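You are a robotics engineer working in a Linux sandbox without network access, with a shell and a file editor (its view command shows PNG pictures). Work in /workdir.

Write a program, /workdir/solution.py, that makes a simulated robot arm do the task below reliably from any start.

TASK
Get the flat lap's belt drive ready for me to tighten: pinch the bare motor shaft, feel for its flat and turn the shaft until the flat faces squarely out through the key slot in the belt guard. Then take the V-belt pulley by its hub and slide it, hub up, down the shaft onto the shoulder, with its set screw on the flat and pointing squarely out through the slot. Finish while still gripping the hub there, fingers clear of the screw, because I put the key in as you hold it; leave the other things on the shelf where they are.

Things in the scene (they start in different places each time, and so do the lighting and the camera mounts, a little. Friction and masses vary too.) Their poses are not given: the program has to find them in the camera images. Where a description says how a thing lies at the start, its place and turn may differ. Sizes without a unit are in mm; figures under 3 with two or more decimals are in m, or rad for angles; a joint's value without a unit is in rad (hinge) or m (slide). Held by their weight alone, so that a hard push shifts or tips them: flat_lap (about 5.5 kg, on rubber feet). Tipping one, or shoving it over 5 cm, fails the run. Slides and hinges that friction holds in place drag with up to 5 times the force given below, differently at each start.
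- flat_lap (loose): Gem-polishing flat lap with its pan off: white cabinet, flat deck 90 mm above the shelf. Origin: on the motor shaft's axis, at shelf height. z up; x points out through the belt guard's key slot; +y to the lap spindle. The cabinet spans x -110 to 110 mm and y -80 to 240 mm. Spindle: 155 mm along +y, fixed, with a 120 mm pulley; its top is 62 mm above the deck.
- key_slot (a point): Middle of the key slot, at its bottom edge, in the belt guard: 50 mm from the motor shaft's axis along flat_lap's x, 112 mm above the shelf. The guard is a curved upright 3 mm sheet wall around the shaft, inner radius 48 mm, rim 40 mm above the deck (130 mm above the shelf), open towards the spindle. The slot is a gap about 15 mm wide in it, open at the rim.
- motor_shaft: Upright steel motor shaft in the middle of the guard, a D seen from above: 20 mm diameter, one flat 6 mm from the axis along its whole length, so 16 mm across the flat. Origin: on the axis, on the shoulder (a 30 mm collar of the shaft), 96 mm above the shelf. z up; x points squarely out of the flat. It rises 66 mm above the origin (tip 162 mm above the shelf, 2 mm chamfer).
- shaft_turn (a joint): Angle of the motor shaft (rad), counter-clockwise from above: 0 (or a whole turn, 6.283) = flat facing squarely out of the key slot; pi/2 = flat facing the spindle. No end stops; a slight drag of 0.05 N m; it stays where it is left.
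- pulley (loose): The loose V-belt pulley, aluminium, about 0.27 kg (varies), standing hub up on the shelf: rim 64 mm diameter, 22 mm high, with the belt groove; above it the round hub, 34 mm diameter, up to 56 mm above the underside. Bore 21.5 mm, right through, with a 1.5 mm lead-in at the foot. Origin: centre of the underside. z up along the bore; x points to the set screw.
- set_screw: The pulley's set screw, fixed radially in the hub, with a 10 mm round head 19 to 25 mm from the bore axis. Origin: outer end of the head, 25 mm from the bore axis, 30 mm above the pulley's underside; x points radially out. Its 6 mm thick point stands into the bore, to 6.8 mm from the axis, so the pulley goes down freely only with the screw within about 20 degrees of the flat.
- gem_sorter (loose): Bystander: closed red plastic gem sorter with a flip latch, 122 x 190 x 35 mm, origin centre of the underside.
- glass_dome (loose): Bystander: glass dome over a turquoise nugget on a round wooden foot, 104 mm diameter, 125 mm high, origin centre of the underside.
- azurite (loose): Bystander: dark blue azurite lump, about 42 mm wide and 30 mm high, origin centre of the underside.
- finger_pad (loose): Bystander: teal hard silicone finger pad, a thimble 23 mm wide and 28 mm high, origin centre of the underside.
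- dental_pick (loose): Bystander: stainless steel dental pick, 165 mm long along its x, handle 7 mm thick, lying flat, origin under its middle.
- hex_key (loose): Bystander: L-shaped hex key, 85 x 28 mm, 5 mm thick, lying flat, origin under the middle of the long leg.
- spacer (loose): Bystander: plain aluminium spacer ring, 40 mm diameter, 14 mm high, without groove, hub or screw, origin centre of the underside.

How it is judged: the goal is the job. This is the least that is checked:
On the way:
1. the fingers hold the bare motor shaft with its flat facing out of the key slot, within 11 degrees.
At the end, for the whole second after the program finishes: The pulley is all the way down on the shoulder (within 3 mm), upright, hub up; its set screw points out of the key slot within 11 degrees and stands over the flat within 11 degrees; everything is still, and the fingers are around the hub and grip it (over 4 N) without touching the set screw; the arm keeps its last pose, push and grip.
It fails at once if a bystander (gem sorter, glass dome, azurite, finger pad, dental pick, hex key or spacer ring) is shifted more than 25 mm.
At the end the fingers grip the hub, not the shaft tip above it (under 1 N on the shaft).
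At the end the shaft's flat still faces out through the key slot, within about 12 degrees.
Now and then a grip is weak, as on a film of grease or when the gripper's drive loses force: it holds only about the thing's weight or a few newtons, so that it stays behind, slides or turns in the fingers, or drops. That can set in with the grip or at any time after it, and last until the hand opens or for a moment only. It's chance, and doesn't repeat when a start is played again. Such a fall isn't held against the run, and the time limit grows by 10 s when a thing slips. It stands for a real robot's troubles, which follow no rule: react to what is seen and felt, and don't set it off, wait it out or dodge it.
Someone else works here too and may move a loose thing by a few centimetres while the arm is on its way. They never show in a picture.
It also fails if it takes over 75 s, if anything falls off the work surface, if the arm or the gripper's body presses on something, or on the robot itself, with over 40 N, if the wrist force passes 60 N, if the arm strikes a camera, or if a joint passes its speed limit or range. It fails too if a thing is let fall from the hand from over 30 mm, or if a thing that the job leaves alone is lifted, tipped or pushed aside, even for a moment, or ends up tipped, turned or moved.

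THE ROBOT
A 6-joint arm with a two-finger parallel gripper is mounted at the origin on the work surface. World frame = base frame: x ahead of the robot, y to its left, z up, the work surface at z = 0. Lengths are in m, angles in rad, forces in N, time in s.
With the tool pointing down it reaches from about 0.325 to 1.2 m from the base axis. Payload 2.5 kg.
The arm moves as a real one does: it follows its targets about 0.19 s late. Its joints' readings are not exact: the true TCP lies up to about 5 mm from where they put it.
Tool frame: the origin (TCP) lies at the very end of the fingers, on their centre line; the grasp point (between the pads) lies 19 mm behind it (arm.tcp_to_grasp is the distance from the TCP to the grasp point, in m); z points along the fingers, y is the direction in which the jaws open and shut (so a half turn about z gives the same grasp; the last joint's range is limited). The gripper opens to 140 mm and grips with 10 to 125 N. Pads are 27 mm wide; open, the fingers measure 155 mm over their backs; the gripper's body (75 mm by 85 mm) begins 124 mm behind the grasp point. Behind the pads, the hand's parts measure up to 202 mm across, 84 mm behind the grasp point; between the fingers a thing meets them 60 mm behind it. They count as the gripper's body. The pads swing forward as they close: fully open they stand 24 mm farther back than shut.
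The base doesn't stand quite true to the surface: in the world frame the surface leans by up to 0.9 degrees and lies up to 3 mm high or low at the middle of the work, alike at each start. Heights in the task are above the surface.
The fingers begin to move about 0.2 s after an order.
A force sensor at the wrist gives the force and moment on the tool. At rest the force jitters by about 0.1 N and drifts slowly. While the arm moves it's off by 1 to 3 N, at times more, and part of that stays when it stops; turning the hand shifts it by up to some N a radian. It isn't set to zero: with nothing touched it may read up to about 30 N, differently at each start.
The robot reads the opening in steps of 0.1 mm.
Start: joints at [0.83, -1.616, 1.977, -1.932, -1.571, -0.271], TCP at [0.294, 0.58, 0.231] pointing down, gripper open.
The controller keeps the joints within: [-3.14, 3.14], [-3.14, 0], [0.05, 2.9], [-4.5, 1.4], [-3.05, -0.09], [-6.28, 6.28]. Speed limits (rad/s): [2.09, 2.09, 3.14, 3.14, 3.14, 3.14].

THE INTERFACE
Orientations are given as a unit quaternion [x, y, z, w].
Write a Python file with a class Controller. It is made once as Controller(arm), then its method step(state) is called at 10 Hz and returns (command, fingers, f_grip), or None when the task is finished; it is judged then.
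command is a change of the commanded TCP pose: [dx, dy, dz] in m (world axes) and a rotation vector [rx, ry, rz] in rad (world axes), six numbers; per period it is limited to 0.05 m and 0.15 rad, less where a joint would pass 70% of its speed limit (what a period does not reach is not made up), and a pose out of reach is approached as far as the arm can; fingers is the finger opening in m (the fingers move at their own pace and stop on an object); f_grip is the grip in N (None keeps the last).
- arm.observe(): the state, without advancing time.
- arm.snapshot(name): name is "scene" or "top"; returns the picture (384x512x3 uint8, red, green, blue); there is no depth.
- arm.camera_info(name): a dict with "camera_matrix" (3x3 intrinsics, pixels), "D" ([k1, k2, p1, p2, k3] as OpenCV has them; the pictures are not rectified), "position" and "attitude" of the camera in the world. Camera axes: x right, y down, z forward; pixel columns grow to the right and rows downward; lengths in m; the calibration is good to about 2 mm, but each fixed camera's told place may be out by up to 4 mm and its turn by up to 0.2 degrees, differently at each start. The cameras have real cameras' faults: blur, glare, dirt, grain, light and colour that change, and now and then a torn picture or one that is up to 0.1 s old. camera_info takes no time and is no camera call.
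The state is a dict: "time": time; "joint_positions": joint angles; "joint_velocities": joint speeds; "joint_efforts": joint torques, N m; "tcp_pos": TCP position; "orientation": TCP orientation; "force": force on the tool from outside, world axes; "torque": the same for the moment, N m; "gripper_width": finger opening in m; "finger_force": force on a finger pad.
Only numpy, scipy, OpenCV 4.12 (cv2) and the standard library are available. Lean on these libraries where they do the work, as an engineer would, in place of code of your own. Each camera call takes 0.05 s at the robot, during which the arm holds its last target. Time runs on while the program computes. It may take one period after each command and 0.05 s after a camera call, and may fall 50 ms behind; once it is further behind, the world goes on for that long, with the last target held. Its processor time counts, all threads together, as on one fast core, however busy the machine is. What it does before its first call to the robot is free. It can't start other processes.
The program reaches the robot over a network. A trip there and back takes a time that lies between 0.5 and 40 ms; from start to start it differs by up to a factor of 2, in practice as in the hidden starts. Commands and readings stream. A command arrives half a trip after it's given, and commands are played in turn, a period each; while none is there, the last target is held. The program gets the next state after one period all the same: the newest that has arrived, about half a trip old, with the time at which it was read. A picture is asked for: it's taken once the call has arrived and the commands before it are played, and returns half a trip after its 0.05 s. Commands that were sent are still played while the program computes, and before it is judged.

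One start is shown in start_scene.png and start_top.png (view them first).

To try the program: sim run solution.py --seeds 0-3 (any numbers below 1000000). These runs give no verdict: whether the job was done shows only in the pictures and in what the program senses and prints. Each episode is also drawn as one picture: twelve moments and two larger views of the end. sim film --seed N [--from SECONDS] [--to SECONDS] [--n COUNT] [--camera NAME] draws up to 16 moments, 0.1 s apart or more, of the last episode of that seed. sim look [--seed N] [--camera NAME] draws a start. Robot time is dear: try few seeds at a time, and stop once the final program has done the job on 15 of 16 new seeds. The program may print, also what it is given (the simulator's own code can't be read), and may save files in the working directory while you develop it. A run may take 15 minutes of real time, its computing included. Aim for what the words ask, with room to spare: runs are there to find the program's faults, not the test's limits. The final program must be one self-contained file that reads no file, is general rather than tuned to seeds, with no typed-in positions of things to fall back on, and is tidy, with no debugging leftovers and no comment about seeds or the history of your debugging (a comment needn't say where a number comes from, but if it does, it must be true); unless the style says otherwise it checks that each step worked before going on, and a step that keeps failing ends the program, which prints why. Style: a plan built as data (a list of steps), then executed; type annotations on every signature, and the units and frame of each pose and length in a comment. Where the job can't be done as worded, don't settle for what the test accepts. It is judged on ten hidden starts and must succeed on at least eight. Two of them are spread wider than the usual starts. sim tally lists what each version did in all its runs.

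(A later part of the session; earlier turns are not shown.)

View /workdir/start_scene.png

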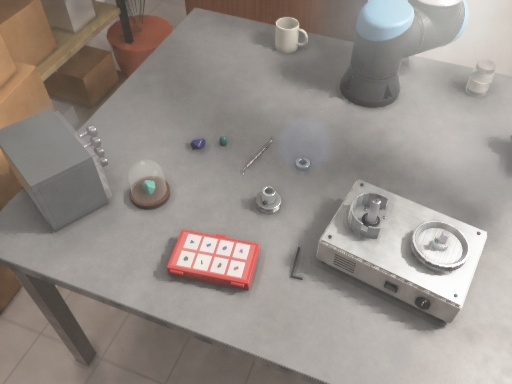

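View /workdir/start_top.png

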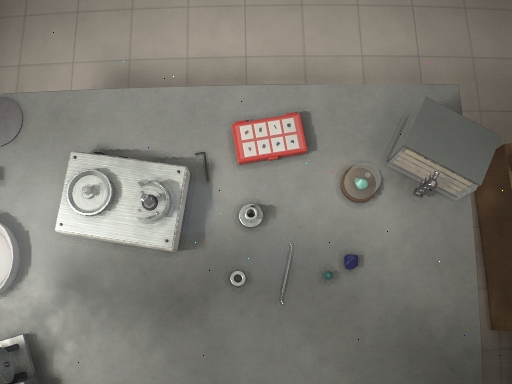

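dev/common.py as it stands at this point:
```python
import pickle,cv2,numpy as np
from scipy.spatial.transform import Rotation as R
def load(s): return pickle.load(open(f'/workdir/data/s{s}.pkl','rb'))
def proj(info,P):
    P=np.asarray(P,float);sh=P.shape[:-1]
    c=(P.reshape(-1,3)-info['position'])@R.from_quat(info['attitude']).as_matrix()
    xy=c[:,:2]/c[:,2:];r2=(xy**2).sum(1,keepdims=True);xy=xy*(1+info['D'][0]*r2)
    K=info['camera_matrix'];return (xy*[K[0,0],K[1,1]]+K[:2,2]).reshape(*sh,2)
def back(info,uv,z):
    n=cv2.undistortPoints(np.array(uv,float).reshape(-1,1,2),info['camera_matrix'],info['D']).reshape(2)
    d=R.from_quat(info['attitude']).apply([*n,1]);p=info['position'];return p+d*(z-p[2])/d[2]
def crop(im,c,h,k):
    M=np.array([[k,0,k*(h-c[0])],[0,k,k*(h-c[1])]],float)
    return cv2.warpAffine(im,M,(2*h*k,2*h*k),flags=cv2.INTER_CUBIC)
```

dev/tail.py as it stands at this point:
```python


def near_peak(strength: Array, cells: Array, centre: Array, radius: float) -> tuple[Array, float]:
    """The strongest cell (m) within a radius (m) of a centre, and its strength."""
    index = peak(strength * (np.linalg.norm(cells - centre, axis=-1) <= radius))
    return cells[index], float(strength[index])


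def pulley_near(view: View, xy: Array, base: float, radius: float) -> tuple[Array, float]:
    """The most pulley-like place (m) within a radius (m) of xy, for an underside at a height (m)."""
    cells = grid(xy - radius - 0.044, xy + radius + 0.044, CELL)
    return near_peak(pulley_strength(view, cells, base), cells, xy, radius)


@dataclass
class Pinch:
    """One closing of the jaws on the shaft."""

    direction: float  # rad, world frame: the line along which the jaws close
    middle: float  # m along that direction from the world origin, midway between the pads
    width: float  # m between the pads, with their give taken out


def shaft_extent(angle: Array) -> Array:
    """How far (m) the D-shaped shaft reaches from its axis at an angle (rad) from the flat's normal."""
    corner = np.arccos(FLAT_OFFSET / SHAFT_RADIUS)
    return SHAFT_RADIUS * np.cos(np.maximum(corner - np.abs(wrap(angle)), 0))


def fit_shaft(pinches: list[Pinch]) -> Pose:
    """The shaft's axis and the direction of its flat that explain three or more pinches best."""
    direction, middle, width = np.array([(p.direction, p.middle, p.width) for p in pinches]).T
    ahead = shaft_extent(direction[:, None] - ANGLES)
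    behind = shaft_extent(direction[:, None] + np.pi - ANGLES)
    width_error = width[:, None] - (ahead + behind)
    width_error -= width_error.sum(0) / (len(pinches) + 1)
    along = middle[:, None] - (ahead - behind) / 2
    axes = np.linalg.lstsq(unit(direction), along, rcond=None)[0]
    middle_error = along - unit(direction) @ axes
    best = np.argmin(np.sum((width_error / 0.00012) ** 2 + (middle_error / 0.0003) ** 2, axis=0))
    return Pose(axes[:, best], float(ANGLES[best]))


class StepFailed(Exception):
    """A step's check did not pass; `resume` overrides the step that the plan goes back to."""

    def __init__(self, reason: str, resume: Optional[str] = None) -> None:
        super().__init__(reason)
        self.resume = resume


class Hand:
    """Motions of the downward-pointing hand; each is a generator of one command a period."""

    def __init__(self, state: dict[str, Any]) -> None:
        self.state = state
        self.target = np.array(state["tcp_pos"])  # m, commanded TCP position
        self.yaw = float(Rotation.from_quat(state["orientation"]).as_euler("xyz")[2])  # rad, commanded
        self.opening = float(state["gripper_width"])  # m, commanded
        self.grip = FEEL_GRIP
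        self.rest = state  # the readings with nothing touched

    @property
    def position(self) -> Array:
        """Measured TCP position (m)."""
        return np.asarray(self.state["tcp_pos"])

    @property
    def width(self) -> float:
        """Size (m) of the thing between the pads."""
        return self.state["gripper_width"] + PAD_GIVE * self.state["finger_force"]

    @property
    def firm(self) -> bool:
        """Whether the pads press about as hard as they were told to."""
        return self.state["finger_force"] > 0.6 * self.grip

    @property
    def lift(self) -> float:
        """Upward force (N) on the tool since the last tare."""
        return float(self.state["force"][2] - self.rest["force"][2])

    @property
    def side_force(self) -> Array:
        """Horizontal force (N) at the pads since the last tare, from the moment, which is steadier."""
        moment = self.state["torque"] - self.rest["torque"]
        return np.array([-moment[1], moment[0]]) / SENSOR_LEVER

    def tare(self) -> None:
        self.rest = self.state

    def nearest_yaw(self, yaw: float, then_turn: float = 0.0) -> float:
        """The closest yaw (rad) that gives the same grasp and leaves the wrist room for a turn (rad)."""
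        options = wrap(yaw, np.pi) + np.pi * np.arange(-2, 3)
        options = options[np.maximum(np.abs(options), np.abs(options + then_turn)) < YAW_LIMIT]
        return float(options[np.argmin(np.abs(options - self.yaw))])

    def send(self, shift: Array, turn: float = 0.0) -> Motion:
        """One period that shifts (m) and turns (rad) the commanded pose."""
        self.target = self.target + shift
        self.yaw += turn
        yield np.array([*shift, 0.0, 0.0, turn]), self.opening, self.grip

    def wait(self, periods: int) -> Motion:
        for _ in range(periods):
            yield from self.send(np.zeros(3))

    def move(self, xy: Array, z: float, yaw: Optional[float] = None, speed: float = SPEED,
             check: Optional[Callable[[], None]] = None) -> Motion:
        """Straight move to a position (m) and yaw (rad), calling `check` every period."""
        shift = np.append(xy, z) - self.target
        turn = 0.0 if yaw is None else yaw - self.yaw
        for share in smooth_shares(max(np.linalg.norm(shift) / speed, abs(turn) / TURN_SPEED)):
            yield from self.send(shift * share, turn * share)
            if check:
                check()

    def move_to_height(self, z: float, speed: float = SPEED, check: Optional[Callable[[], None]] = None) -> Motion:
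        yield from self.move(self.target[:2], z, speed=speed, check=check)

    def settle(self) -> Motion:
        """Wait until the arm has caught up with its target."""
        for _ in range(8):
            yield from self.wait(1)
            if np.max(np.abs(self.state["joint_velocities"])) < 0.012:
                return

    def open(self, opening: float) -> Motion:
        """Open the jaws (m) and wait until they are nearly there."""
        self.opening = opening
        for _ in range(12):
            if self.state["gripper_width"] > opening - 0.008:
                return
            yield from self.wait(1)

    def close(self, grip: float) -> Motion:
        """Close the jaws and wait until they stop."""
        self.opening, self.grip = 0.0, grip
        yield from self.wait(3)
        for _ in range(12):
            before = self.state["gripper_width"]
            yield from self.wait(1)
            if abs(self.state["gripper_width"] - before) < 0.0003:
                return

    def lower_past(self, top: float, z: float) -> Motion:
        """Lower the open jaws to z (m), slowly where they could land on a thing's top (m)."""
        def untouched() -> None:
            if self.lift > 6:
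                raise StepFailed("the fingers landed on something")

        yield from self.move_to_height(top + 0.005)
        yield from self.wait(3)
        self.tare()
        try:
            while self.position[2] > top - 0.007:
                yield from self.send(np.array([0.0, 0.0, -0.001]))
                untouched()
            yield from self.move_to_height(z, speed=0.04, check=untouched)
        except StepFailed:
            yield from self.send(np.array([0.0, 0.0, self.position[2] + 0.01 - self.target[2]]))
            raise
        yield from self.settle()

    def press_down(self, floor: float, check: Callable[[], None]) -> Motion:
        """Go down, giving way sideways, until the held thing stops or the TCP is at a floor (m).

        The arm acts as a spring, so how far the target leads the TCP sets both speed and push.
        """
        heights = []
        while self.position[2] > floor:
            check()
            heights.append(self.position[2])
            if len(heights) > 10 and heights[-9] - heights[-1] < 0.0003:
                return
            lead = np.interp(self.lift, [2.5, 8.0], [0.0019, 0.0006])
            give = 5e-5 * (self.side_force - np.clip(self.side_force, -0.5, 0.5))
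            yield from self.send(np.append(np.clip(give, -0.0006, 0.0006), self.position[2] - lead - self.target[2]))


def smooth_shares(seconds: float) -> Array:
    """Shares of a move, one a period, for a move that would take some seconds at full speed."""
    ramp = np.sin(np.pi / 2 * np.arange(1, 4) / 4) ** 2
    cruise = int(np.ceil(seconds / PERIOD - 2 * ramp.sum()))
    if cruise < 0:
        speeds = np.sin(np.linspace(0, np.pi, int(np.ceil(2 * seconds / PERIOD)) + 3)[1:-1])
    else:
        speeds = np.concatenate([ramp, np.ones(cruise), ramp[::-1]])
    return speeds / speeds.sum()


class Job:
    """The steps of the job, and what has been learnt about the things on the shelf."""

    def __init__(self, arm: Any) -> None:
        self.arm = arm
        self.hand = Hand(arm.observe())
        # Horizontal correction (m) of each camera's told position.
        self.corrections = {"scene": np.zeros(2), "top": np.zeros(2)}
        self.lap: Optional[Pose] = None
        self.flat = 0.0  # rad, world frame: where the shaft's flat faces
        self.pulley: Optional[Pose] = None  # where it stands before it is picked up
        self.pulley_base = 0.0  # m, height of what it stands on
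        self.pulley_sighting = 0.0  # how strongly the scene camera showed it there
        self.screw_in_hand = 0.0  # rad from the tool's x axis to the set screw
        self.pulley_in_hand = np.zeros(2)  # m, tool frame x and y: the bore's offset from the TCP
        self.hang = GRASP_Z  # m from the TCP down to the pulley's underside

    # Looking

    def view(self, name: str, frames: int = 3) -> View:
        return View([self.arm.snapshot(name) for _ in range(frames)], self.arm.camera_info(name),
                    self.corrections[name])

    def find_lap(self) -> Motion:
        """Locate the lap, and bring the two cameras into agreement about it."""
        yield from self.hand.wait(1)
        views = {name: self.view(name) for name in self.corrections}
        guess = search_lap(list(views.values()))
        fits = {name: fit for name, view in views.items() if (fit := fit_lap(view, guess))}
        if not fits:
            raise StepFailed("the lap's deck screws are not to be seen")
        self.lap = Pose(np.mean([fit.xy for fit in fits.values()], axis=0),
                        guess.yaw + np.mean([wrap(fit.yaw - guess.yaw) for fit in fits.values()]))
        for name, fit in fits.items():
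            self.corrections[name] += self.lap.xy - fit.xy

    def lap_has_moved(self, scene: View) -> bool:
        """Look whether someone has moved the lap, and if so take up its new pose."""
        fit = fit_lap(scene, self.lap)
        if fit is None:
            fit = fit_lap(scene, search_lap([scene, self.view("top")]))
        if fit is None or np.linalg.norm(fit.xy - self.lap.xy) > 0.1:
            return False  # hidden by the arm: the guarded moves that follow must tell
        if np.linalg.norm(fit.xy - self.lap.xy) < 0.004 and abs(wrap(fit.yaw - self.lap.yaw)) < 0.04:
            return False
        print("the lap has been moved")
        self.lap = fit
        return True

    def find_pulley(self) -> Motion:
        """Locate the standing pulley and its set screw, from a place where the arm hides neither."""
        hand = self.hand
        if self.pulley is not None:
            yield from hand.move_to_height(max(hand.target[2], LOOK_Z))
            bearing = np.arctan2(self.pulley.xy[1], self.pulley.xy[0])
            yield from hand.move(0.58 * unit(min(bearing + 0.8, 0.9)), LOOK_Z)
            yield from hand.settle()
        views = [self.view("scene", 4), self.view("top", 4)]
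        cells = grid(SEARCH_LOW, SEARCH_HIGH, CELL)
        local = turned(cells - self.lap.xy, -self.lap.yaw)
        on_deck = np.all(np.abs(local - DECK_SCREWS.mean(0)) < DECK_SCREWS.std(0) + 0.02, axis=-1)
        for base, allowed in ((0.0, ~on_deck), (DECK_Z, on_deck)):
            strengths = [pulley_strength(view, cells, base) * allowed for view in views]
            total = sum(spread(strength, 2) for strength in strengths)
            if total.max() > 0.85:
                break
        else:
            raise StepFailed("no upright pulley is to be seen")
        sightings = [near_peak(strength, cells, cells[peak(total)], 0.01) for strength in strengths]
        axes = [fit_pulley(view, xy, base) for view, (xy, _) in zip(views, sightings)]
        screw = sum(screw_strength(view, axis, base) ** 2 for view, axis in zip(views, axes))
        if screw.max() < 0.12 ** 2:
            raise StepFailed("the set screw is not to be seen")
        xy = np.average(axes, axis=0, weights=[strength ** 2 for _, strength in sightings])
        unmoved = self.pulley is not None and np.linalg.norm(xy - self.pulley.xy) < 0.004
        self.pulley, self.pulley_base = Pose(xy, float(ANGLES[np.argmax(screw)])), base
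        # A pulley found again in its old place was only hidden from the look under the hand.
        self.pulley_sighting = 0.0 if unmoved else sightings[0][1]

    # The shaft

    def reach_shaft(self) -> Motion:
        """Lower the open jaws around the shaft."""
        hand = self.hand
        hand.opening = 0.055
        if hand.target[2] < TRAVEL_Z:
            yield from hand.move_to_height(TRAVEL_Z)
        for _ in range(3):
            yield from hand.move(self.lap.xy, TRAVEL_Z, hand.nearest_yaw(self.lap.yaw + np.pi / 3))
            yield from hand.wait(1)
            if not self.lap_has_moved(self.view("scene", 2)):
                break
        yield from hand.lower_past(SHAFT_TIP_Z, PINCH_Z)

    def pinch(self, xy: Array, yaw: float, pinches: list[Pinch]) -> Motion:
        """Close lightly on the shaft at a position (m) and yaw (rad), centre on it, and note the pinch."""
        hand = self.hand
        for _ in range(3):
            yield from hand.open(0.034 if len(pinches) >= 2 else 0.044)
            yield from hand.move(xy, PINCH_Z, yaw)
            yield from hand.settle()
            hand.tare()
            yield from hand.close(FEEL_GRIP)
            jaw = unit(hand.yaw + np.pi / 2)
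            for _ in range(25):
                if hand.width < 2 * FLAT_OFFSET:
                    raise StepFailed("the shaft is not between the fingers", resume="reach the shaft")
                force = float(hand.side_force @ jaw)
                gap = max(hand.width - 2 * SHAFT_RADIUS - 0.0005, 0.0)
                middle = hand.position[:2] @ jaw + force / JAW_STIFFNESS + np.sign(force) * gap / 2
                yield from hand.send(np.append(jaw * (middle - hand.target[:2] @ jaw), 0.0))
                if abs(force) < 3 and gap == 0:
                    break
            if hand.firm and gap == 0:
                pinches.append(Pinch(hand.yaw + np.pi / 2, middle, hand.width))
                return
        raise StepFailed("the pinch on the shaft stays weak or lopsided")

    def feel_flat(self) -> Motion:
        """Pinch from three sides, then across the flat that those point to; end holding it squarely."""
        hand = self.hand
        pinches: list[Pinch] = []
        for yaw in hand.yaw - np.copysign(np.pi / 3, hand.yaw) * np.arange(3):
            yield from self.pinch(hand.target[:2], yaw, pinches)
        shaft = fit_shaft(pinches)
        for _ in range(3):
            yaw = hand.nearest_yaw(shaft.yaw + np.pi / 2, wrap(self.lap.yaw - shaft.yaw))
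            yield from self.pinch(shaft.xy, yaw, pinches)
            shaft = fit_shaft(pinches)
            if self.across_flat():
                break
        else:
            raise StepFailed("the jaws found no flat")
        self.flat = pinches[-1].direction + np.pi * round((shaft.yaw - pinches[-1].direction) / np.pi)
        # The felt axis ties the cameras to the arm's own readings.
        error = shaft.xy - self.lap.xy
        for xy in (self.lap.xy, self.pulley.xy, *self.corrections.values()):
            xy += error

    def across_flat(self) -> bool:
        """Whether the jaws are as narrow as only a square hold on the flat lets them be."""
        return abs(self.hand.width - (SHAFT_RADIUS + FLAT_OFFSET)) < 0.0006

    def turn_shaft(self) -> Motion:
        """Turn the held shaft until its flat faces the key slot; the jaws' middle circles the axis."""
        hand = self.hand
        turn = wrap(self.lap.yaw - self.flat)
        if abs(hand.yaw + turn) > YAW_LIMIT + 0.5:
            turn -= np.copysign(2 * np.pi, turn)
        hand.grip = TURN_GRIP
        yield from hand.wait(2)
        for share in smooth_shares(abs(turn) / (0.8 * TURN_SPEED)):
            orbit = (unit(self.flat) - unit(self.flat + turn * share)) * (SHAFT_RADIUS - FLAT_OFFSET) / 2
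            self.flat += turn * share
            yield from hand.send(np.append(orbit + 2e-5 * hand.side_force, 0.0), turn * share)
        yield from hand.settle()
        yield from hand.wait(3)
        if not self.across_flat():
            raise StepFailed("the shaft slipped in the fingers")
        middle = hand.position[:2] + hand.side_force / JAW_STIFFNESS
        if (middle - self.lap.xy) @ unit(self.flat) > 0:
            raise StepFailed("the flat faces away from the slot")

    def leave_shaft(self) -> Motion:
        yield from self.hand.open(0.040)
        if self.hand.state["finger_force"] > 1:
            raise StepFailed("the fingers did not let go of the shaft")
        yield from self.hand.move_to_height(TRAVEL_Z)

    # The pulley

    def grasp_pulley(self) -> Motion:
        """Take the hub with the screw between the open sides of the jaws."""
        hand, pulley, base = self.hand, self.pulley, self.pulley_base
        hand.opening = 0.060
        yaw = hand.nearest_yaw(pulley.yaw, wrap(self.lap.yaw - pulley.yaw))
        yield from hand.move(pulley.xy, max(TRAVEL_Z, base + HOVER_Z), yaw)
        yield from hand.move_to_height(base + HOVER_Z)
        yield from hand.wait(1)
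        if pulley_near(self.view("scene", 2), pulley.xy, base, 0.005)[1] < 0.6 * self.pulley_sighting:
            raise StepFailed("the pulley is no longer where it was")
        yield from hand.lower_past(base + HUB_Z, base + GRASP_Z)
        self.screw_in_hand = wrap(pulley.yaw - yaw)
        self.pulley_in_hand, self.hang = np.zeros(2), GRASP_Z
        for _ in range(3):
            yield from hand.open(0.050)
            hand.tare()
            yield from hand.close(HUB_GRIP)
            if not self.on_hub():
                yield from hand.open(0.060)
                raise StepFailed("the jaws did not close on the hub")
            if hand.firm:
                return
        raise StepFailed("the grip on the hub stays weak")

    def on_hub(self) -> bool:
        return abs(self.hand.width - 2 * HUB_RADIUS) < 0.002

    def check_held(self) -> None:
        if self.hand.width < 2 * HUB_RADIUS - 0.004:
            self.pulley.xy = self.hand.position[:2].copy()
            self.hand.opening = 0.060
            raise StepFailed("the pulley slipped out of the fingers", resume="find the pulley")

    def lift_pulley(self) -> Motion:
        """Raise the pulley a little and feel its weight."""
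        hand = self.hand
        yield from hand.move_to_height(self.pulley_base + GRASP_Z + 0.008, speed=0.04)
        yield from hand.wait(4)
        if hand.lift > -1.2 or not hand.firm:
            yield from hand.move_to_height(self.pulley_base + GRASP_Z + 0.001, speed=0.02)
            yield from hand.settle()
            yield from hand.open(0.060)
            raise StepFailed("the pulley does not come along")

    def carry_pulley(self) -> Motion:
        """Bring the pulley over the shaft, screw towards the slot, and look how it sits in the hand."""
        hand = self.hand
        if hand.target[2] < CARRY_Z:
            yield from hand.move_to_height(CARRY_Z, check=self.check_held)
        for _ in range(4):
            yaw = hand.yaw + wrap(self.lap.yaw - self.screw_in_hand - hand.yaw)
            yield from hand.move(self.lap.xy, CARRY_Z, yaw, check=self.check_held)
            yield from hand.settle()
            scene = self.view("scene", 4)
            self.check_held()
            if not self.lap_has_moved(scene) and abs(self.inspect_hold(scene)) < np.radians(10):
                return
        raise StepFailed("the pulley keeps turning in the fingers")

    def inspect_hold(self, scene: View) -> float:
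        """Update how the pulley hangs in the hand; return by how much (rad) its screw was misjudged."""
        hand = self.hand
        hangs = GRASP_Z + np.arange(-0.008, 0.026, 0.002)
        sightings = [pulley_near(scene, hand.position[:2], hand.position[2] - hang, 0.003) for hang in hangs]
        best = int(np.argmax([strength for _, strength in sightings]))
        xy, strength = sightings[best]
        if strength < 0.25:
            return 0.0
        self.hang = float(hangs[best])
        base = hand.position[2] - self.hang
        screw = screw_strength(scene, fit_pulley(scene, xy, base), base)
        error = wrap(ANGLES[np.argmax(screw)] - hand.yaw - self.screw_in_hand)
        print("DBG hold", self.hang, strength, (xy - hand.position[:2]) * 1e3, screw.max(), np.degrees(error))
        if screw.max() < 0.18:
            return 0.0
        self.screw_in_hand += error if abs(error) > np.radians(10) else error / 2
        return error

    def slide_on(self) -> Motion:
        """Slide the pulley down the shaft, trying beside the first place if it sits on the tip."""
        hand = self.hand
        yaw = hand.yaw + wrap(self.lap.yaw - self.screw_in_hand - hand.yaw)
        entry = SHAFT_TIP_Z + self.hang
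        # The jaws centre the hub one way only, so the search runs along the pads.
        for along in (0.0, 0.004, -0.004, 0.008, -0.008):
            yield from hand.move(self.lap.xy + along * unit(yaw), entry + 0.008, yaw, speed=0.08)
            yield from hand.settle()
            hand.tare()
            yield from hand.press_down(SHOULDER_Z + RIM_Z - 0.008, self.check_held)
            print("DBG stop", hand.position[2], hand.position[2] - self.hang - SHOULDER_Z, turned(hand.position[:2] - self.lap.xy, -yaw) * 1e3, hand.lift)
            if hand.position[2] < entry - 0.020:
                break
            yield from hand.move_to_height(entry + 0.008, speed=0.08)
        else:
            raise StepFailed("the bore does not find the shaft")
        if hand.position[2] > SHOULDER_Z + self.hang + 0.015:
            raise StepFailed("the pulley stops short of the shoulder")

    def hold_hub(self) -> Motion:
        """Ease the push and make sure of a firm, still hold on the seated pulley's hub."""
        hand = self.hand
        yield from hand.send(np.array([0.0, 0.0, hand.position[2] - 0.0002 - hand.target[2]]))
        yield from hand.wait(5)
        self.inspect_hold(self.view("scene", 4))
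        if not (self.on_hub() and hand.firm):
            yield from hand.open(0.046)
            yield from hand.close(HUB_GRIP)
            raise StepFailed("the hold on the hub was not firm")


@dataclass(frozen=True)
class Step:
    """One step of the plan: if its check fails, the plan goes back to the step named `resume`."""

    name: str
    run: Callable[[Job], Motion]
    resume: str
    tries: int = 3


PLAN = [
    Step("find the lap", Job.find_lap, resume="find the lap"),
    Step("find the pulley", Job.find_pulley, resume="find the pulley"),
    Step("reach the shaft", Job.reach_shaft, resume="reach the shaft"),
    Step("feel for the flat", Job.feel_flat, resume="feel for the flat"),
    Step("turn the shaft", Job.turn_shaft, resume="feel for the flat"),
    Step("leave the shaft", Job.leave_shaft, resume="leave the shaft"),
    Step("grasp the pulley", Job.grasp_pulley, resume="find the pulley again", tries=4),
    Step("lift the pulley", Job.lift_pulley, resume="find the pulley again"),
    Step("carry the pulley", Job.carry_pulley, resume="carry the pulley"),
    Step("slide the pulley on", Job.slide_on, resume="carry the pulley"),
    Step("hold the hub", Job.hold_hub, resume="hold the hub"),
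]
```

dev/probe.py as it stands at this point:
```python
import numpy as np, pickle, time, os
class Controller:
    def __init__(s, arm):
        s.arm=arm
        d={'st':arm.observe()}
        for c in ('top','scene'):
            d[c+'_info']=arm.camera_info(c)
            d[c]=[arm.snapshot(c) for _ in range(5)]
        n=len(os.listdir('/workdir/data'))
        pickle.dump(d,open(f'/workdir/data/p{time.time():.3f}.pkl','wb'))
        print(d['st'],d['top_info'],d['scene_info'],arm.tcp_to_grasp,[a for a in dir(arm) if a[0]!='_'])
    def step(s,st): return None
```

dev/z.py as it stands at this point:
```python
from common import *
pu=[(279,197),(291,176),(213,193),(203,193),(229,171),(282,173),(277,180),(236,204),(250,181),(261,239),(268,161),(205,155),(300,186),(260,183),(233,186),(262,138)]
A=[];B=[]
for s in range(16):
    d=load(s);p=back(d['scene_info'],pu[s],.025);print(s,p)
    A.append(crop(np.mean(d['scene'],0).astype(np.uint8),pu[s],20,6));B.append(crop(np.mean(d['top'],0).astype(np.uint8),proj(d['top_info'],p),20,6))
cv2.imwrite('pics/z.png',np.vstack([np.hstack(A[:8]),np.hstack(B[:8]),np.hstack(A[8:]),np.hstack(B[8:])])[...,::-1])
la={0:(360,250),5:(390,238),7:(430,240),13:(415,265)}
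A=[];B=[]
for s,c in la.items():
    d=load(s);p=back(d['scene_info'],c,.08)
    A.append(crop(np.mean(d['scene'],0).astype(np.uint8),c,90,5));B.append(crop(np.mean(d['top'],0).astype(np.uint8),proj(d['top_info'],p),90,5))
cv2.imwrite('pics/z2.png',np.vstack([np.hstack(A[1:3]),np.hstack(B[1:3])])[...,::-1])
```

```bash
cd /workdir; python3 - <<'E'
s=open('dev/tail.py').read()
s=s.replace('''        self.lap: Optional[Pose] = None
''','''        self.start_frames: dict[str, list[Array]] = {}  # taken with the arm out of the way; used once
        self.lap: Optional[Pose] = None
''')
s=s.replace('''    def view(self, name: str, frames: int = 3) -> View:
        return View([self.arm.snapshot(name) for _ in range(frames)], self.arm.camera_info(name),
                    self.corrections[name])
''','''    def frames(self, name: str, count: int) -> list[Array]:
        return [self.arm.snapshot(name) for _ in range(count)]

    def view(self, name: str, frames: list[Array]) -> View:
        return View(frames, self.arm.camera_info(name), self.corrections[name])

    def look(self, name: str, count: int) -> View:
        return self.view(name, self.frames(name, count))
''')
s=s.replace('''        views = {name: self.view(name) for name in self.corrections}
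''','''        self.start_frames = {name: self.frames(name, 4) for name in self.corrections}
        views = {name: self.view(name, frames) for name, frames in self.start_frames.items()}
''')
s=s.replace('self.view("top")','self.look("top", 2)').replace('self.view("scene", 2)','self.look("scene", 2)')
s=s.replace('''        if self.pulley is not None:
            yield from hand.move_to_height(max(hand.target[2], LOOK_Z))
            bearing = np.arctan2(self.pulley.xy[1], self.pulley.xy[0])
            yield from hand.move(0.58 * unit(min(bearing + 0.8, 0.9)), LOOK_Z)
            yield from hand.settle()
        views = [self.view("scene", 4), self.view("top", 4)]
''','''        if not self.start_frames:
            yield from hand.move_to_height(LOOK_Z)
            bearing = np.arctan2(hand.target[1], hand.target[0])
            yield from hand.move(0.58 * unit(min(bearing + 0.8, 0.9)), LOOK_Z)
            yield from hand.settle()
        views = [self.view(name, self.start_frames.pop(name, None) or self.frames(name, 4))
                 for name in ("scene", "top")]
''')
s=s.replace('self.view("scene", 4)','self.look("scene", 4)')
s=s.replace("(self.lap.xy, self.pulley.xy, *self","(self.lap.xy, *self")
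s=s.replace("            self.pulley.xy = self.hand.position[:2].copy()\n","")
s=s.replace('''    Step("find the pulley", Job.find_pulley, resume="find the pulley"),\n''','')
s=s.replace('''    Step("grasp the pulley"''','''    Step("find the pulley", Job.find_pulley, resume="find the pulley"),\n    Step("grasp the pulley"''').replace(' again"','"')
s=s.replace("        self.pulley_in_hand = np.zeros(2)  # m, tool frame x and y: the bore's offset from the TCP\n","").replace("self.pulley_in_hand, self.hang = np.zeros(2), GRASP_Z","self.hang = GRASP_Z")
s+='''

class Controller:
    """Runs PLAN, one command a period."""

    def __init__(self, arm: Any) -> None:
        self.job = Job(arm)
        self.commands = self.execute(PLAN)

    def execute(self, plan: list[Step]) -> Motion:
        names = [step.name for step in plan]
        failures: Counter[str] = Counter()
        index = 0
        while index < len(plan):
            step = plan[index]
            print(f"{self.job.hand.state['time']:5.1f} s: {step.name}")
            try:
                yield from step.run(self.job)
                index += 1
            except StepFailed as failure:
                failures[step.name] += 1
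                if failures[step.name] >= step.tries:
                    print(f"giving up, could not {step.name}: {failure}")
                    return
                print(f"could not {step.name}: {failure}")
                index = names.index(failure.resume or step.resume)
        print("done: holding the seated pulley, ready for the key")

    def step(self, state: dict[str, Any]) -> Optional[Command]:
        self.job.hand.state = state
        return next(self.commands, None)
'''
open('dev/tail.py','w').write(s)
E
cat dev/head.py dev/mid.py dev/tail.py > solution.py
cat > dev/wrap.py <<'E'

import pickle as _p, time as _t, sys as _s
_L={'log':[],'views':[]}
_fs=fit_shaft
def fit_shaft(p):
    r=_fs(p);print('DBG pinch',[(round(np.degrees(q.direction)),round(q.width*1e3,2),round(float(q.middle-unit(q.direction)@r.xy)*1e3,2)) for q in p],'flat',round(np.degrees(r.yaw)),'axis-vis',((r.xy-_J[0].lap.xy)*1e3).round(1),'lapyaw',round(np.degrees(_J[0].lap.yaw),1));return r
_J=[]
_v=Job.view
def _view(self,name,frames):
    v=_v(self,name,frames);_L['views'].append(dict(name=name,frames=frames,info=self.arm.camera_info(name),corr=self.corrections[name].copy(),st=self.hand.state,yaw=self.hand.yaw,lap=self.lap and (self.lap.xy.copy(),self.lap.yaw),sih=self.screw_in_hand,fn=_s._getframe(2).f_code.co_name));return v
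Job.view=_view
_C=Controller
class Controller(_C):
    def step(s,st):
        _J[:]=[s.job];h=s.job.hand
        r=super().step(st)
        _L['log'].append((st,h.target.copy(),h.yaw,h.lift,h.side_force,h.opening,h.grip))
        if r is None or st['time']>73.5 and 'd' not in _L:
            _L['d']=1;_p.dump(_L,open('/workdir/data/tmp_run.pkl','wb'))
        return r
E
cat > dev/go.sh <<'E'
cd /workdir; cat solution.py dev/wrap.py > dev/dbg.py
for s in "$@"; do rm -f data/tmp_run.pkl; sim run dev/dbg.py --seeds $s; mv data/tmp_run.pkl data/r$s.pkl; done
E
bash dev/go.sh 5
```

```text
seed 5: ran (65.03 s, 0.51 s of it while the program computed)
  peaks (forces smoothed over 0.04 s; joint_speed as a share of its limit): {'wrist_N': 17.0, 'joint_speed': 0.63}
  printed:
      0.0 s: find the lap
      0.1 s: reach the shaft
      5.8 s: feel for the flat
    DBG pinch [(141, 19.9, 0.0), (81, 18.81, 0.38), (21, 18.81, 0.42)] flat 231 axis-vis [-0.  -1.5] lapyaw -8.6
    DBG pinch [(141, 19.9, -0.0), (81, 18.81, -0.48), (21, 18.81, -0.44), (51, 15.91, -1.83)] flat 52 axis-vis [ 0.6 -0.7] lapyaw -8.6
     14.3 s: turn the shaft
     16.6 s: leave the shaft
     17.3 s: find the pulley
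     17.3 s: grasp the pulley
     22.9 s: lift the pulley
     23.8 s: carry the pulley
    DBG hold 0.043 0.4043891131877899 [-1.  1.] 0.5039596457136145 131.56836106793813
    DBG hold 0.041 0.32988977432250977 [-1. -1.] 0.29048057560092283 -108.43163893206189
    DBG hold 0.043 0.31657713651657104 [-1.  1.] 0.4308333396911621 -30.43163893206181
    DBG hold 0.043 0.4506377577781677 [-1.  1.] 0.5248486353599778 131.56836106793813
    could not carry the pulley: the pulley keeps turning in the fingers
     32.6 s: carry the pulley
    DBG hold 0.041 0.42095205187797546 [-1. -1.] 0.18990344365695086 -108.43163893206189
    DBG hold 0.041 0.2982383966445923 [-1.  1.] 0.37829914475303356 -114.43163893206183
     40.4 s: slide the pulley on
    DBG stop 0.17326061928233036 0.03626061928233035 [-0.86838093 -0.27359187] 9.047808858309562
    could not slide the pulley on: the pulley stops short of the shoulder
     47.6 s: carry the pulley
     48.5 s: slide the pulley on
    DBG stop 0.1732715600942475 0.03627156009424748 [-0.85253627 -0.27911046] 9.356401862834085
    could not slide the pulley on: the pulley stops short of the shoulder
     55.7 s: carry the pulley
     56.5 s: slide the pulley on
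    DBG stop 0.17325914260734165 0.03625914260734164 [-0.84450783 -0.28983096] 9.289223074005314
    giving up, could not slide the pulley on: the pulley stops short of the shoulder
seed 5 drawn, picture: /workdir/pics/film_52_5.png
1 run
```

```bash
cd /workdir; cat > dev/hv.py <<'E'
from common import *
import sys
rows=[]
for s in sys.argv[1:]:
    L=pickle.load(open(f'data/r{s}.pkl','rb'))
    for v in L['views']:
        if v['name']=='scene' and v['fn'] in('carry_pulley','hold_hub','grasp_pulley'):
            info=dict(v['info']);info['position']=info['position']+[*v['corr'],0];p=v['st']['tcp_pos'].copy()
            if v['fn']=='grasp_pulley':p[2]=.06
            im=crop(np.mean(v['frames'],0).astype(np.uint8),proj(info,p),32,6);cv2.putText(im,f"{s} {v['fn']} {v['st']['time']:.1f}",(4,16),0,.6,(255,255,0));rows.append(im)
while len(rows)%5:rows.append(rows[0]*0)
cv2.imwrite('pics/z.png',np.vstack([np.hstack(rows[i:i+5]) for i in range(0,len(rows),5)])[...,::-1])
E
python3 dev/hv.py 5
```

View /workdir/pics/z.png

View /workdir/pics/film_52_5.png

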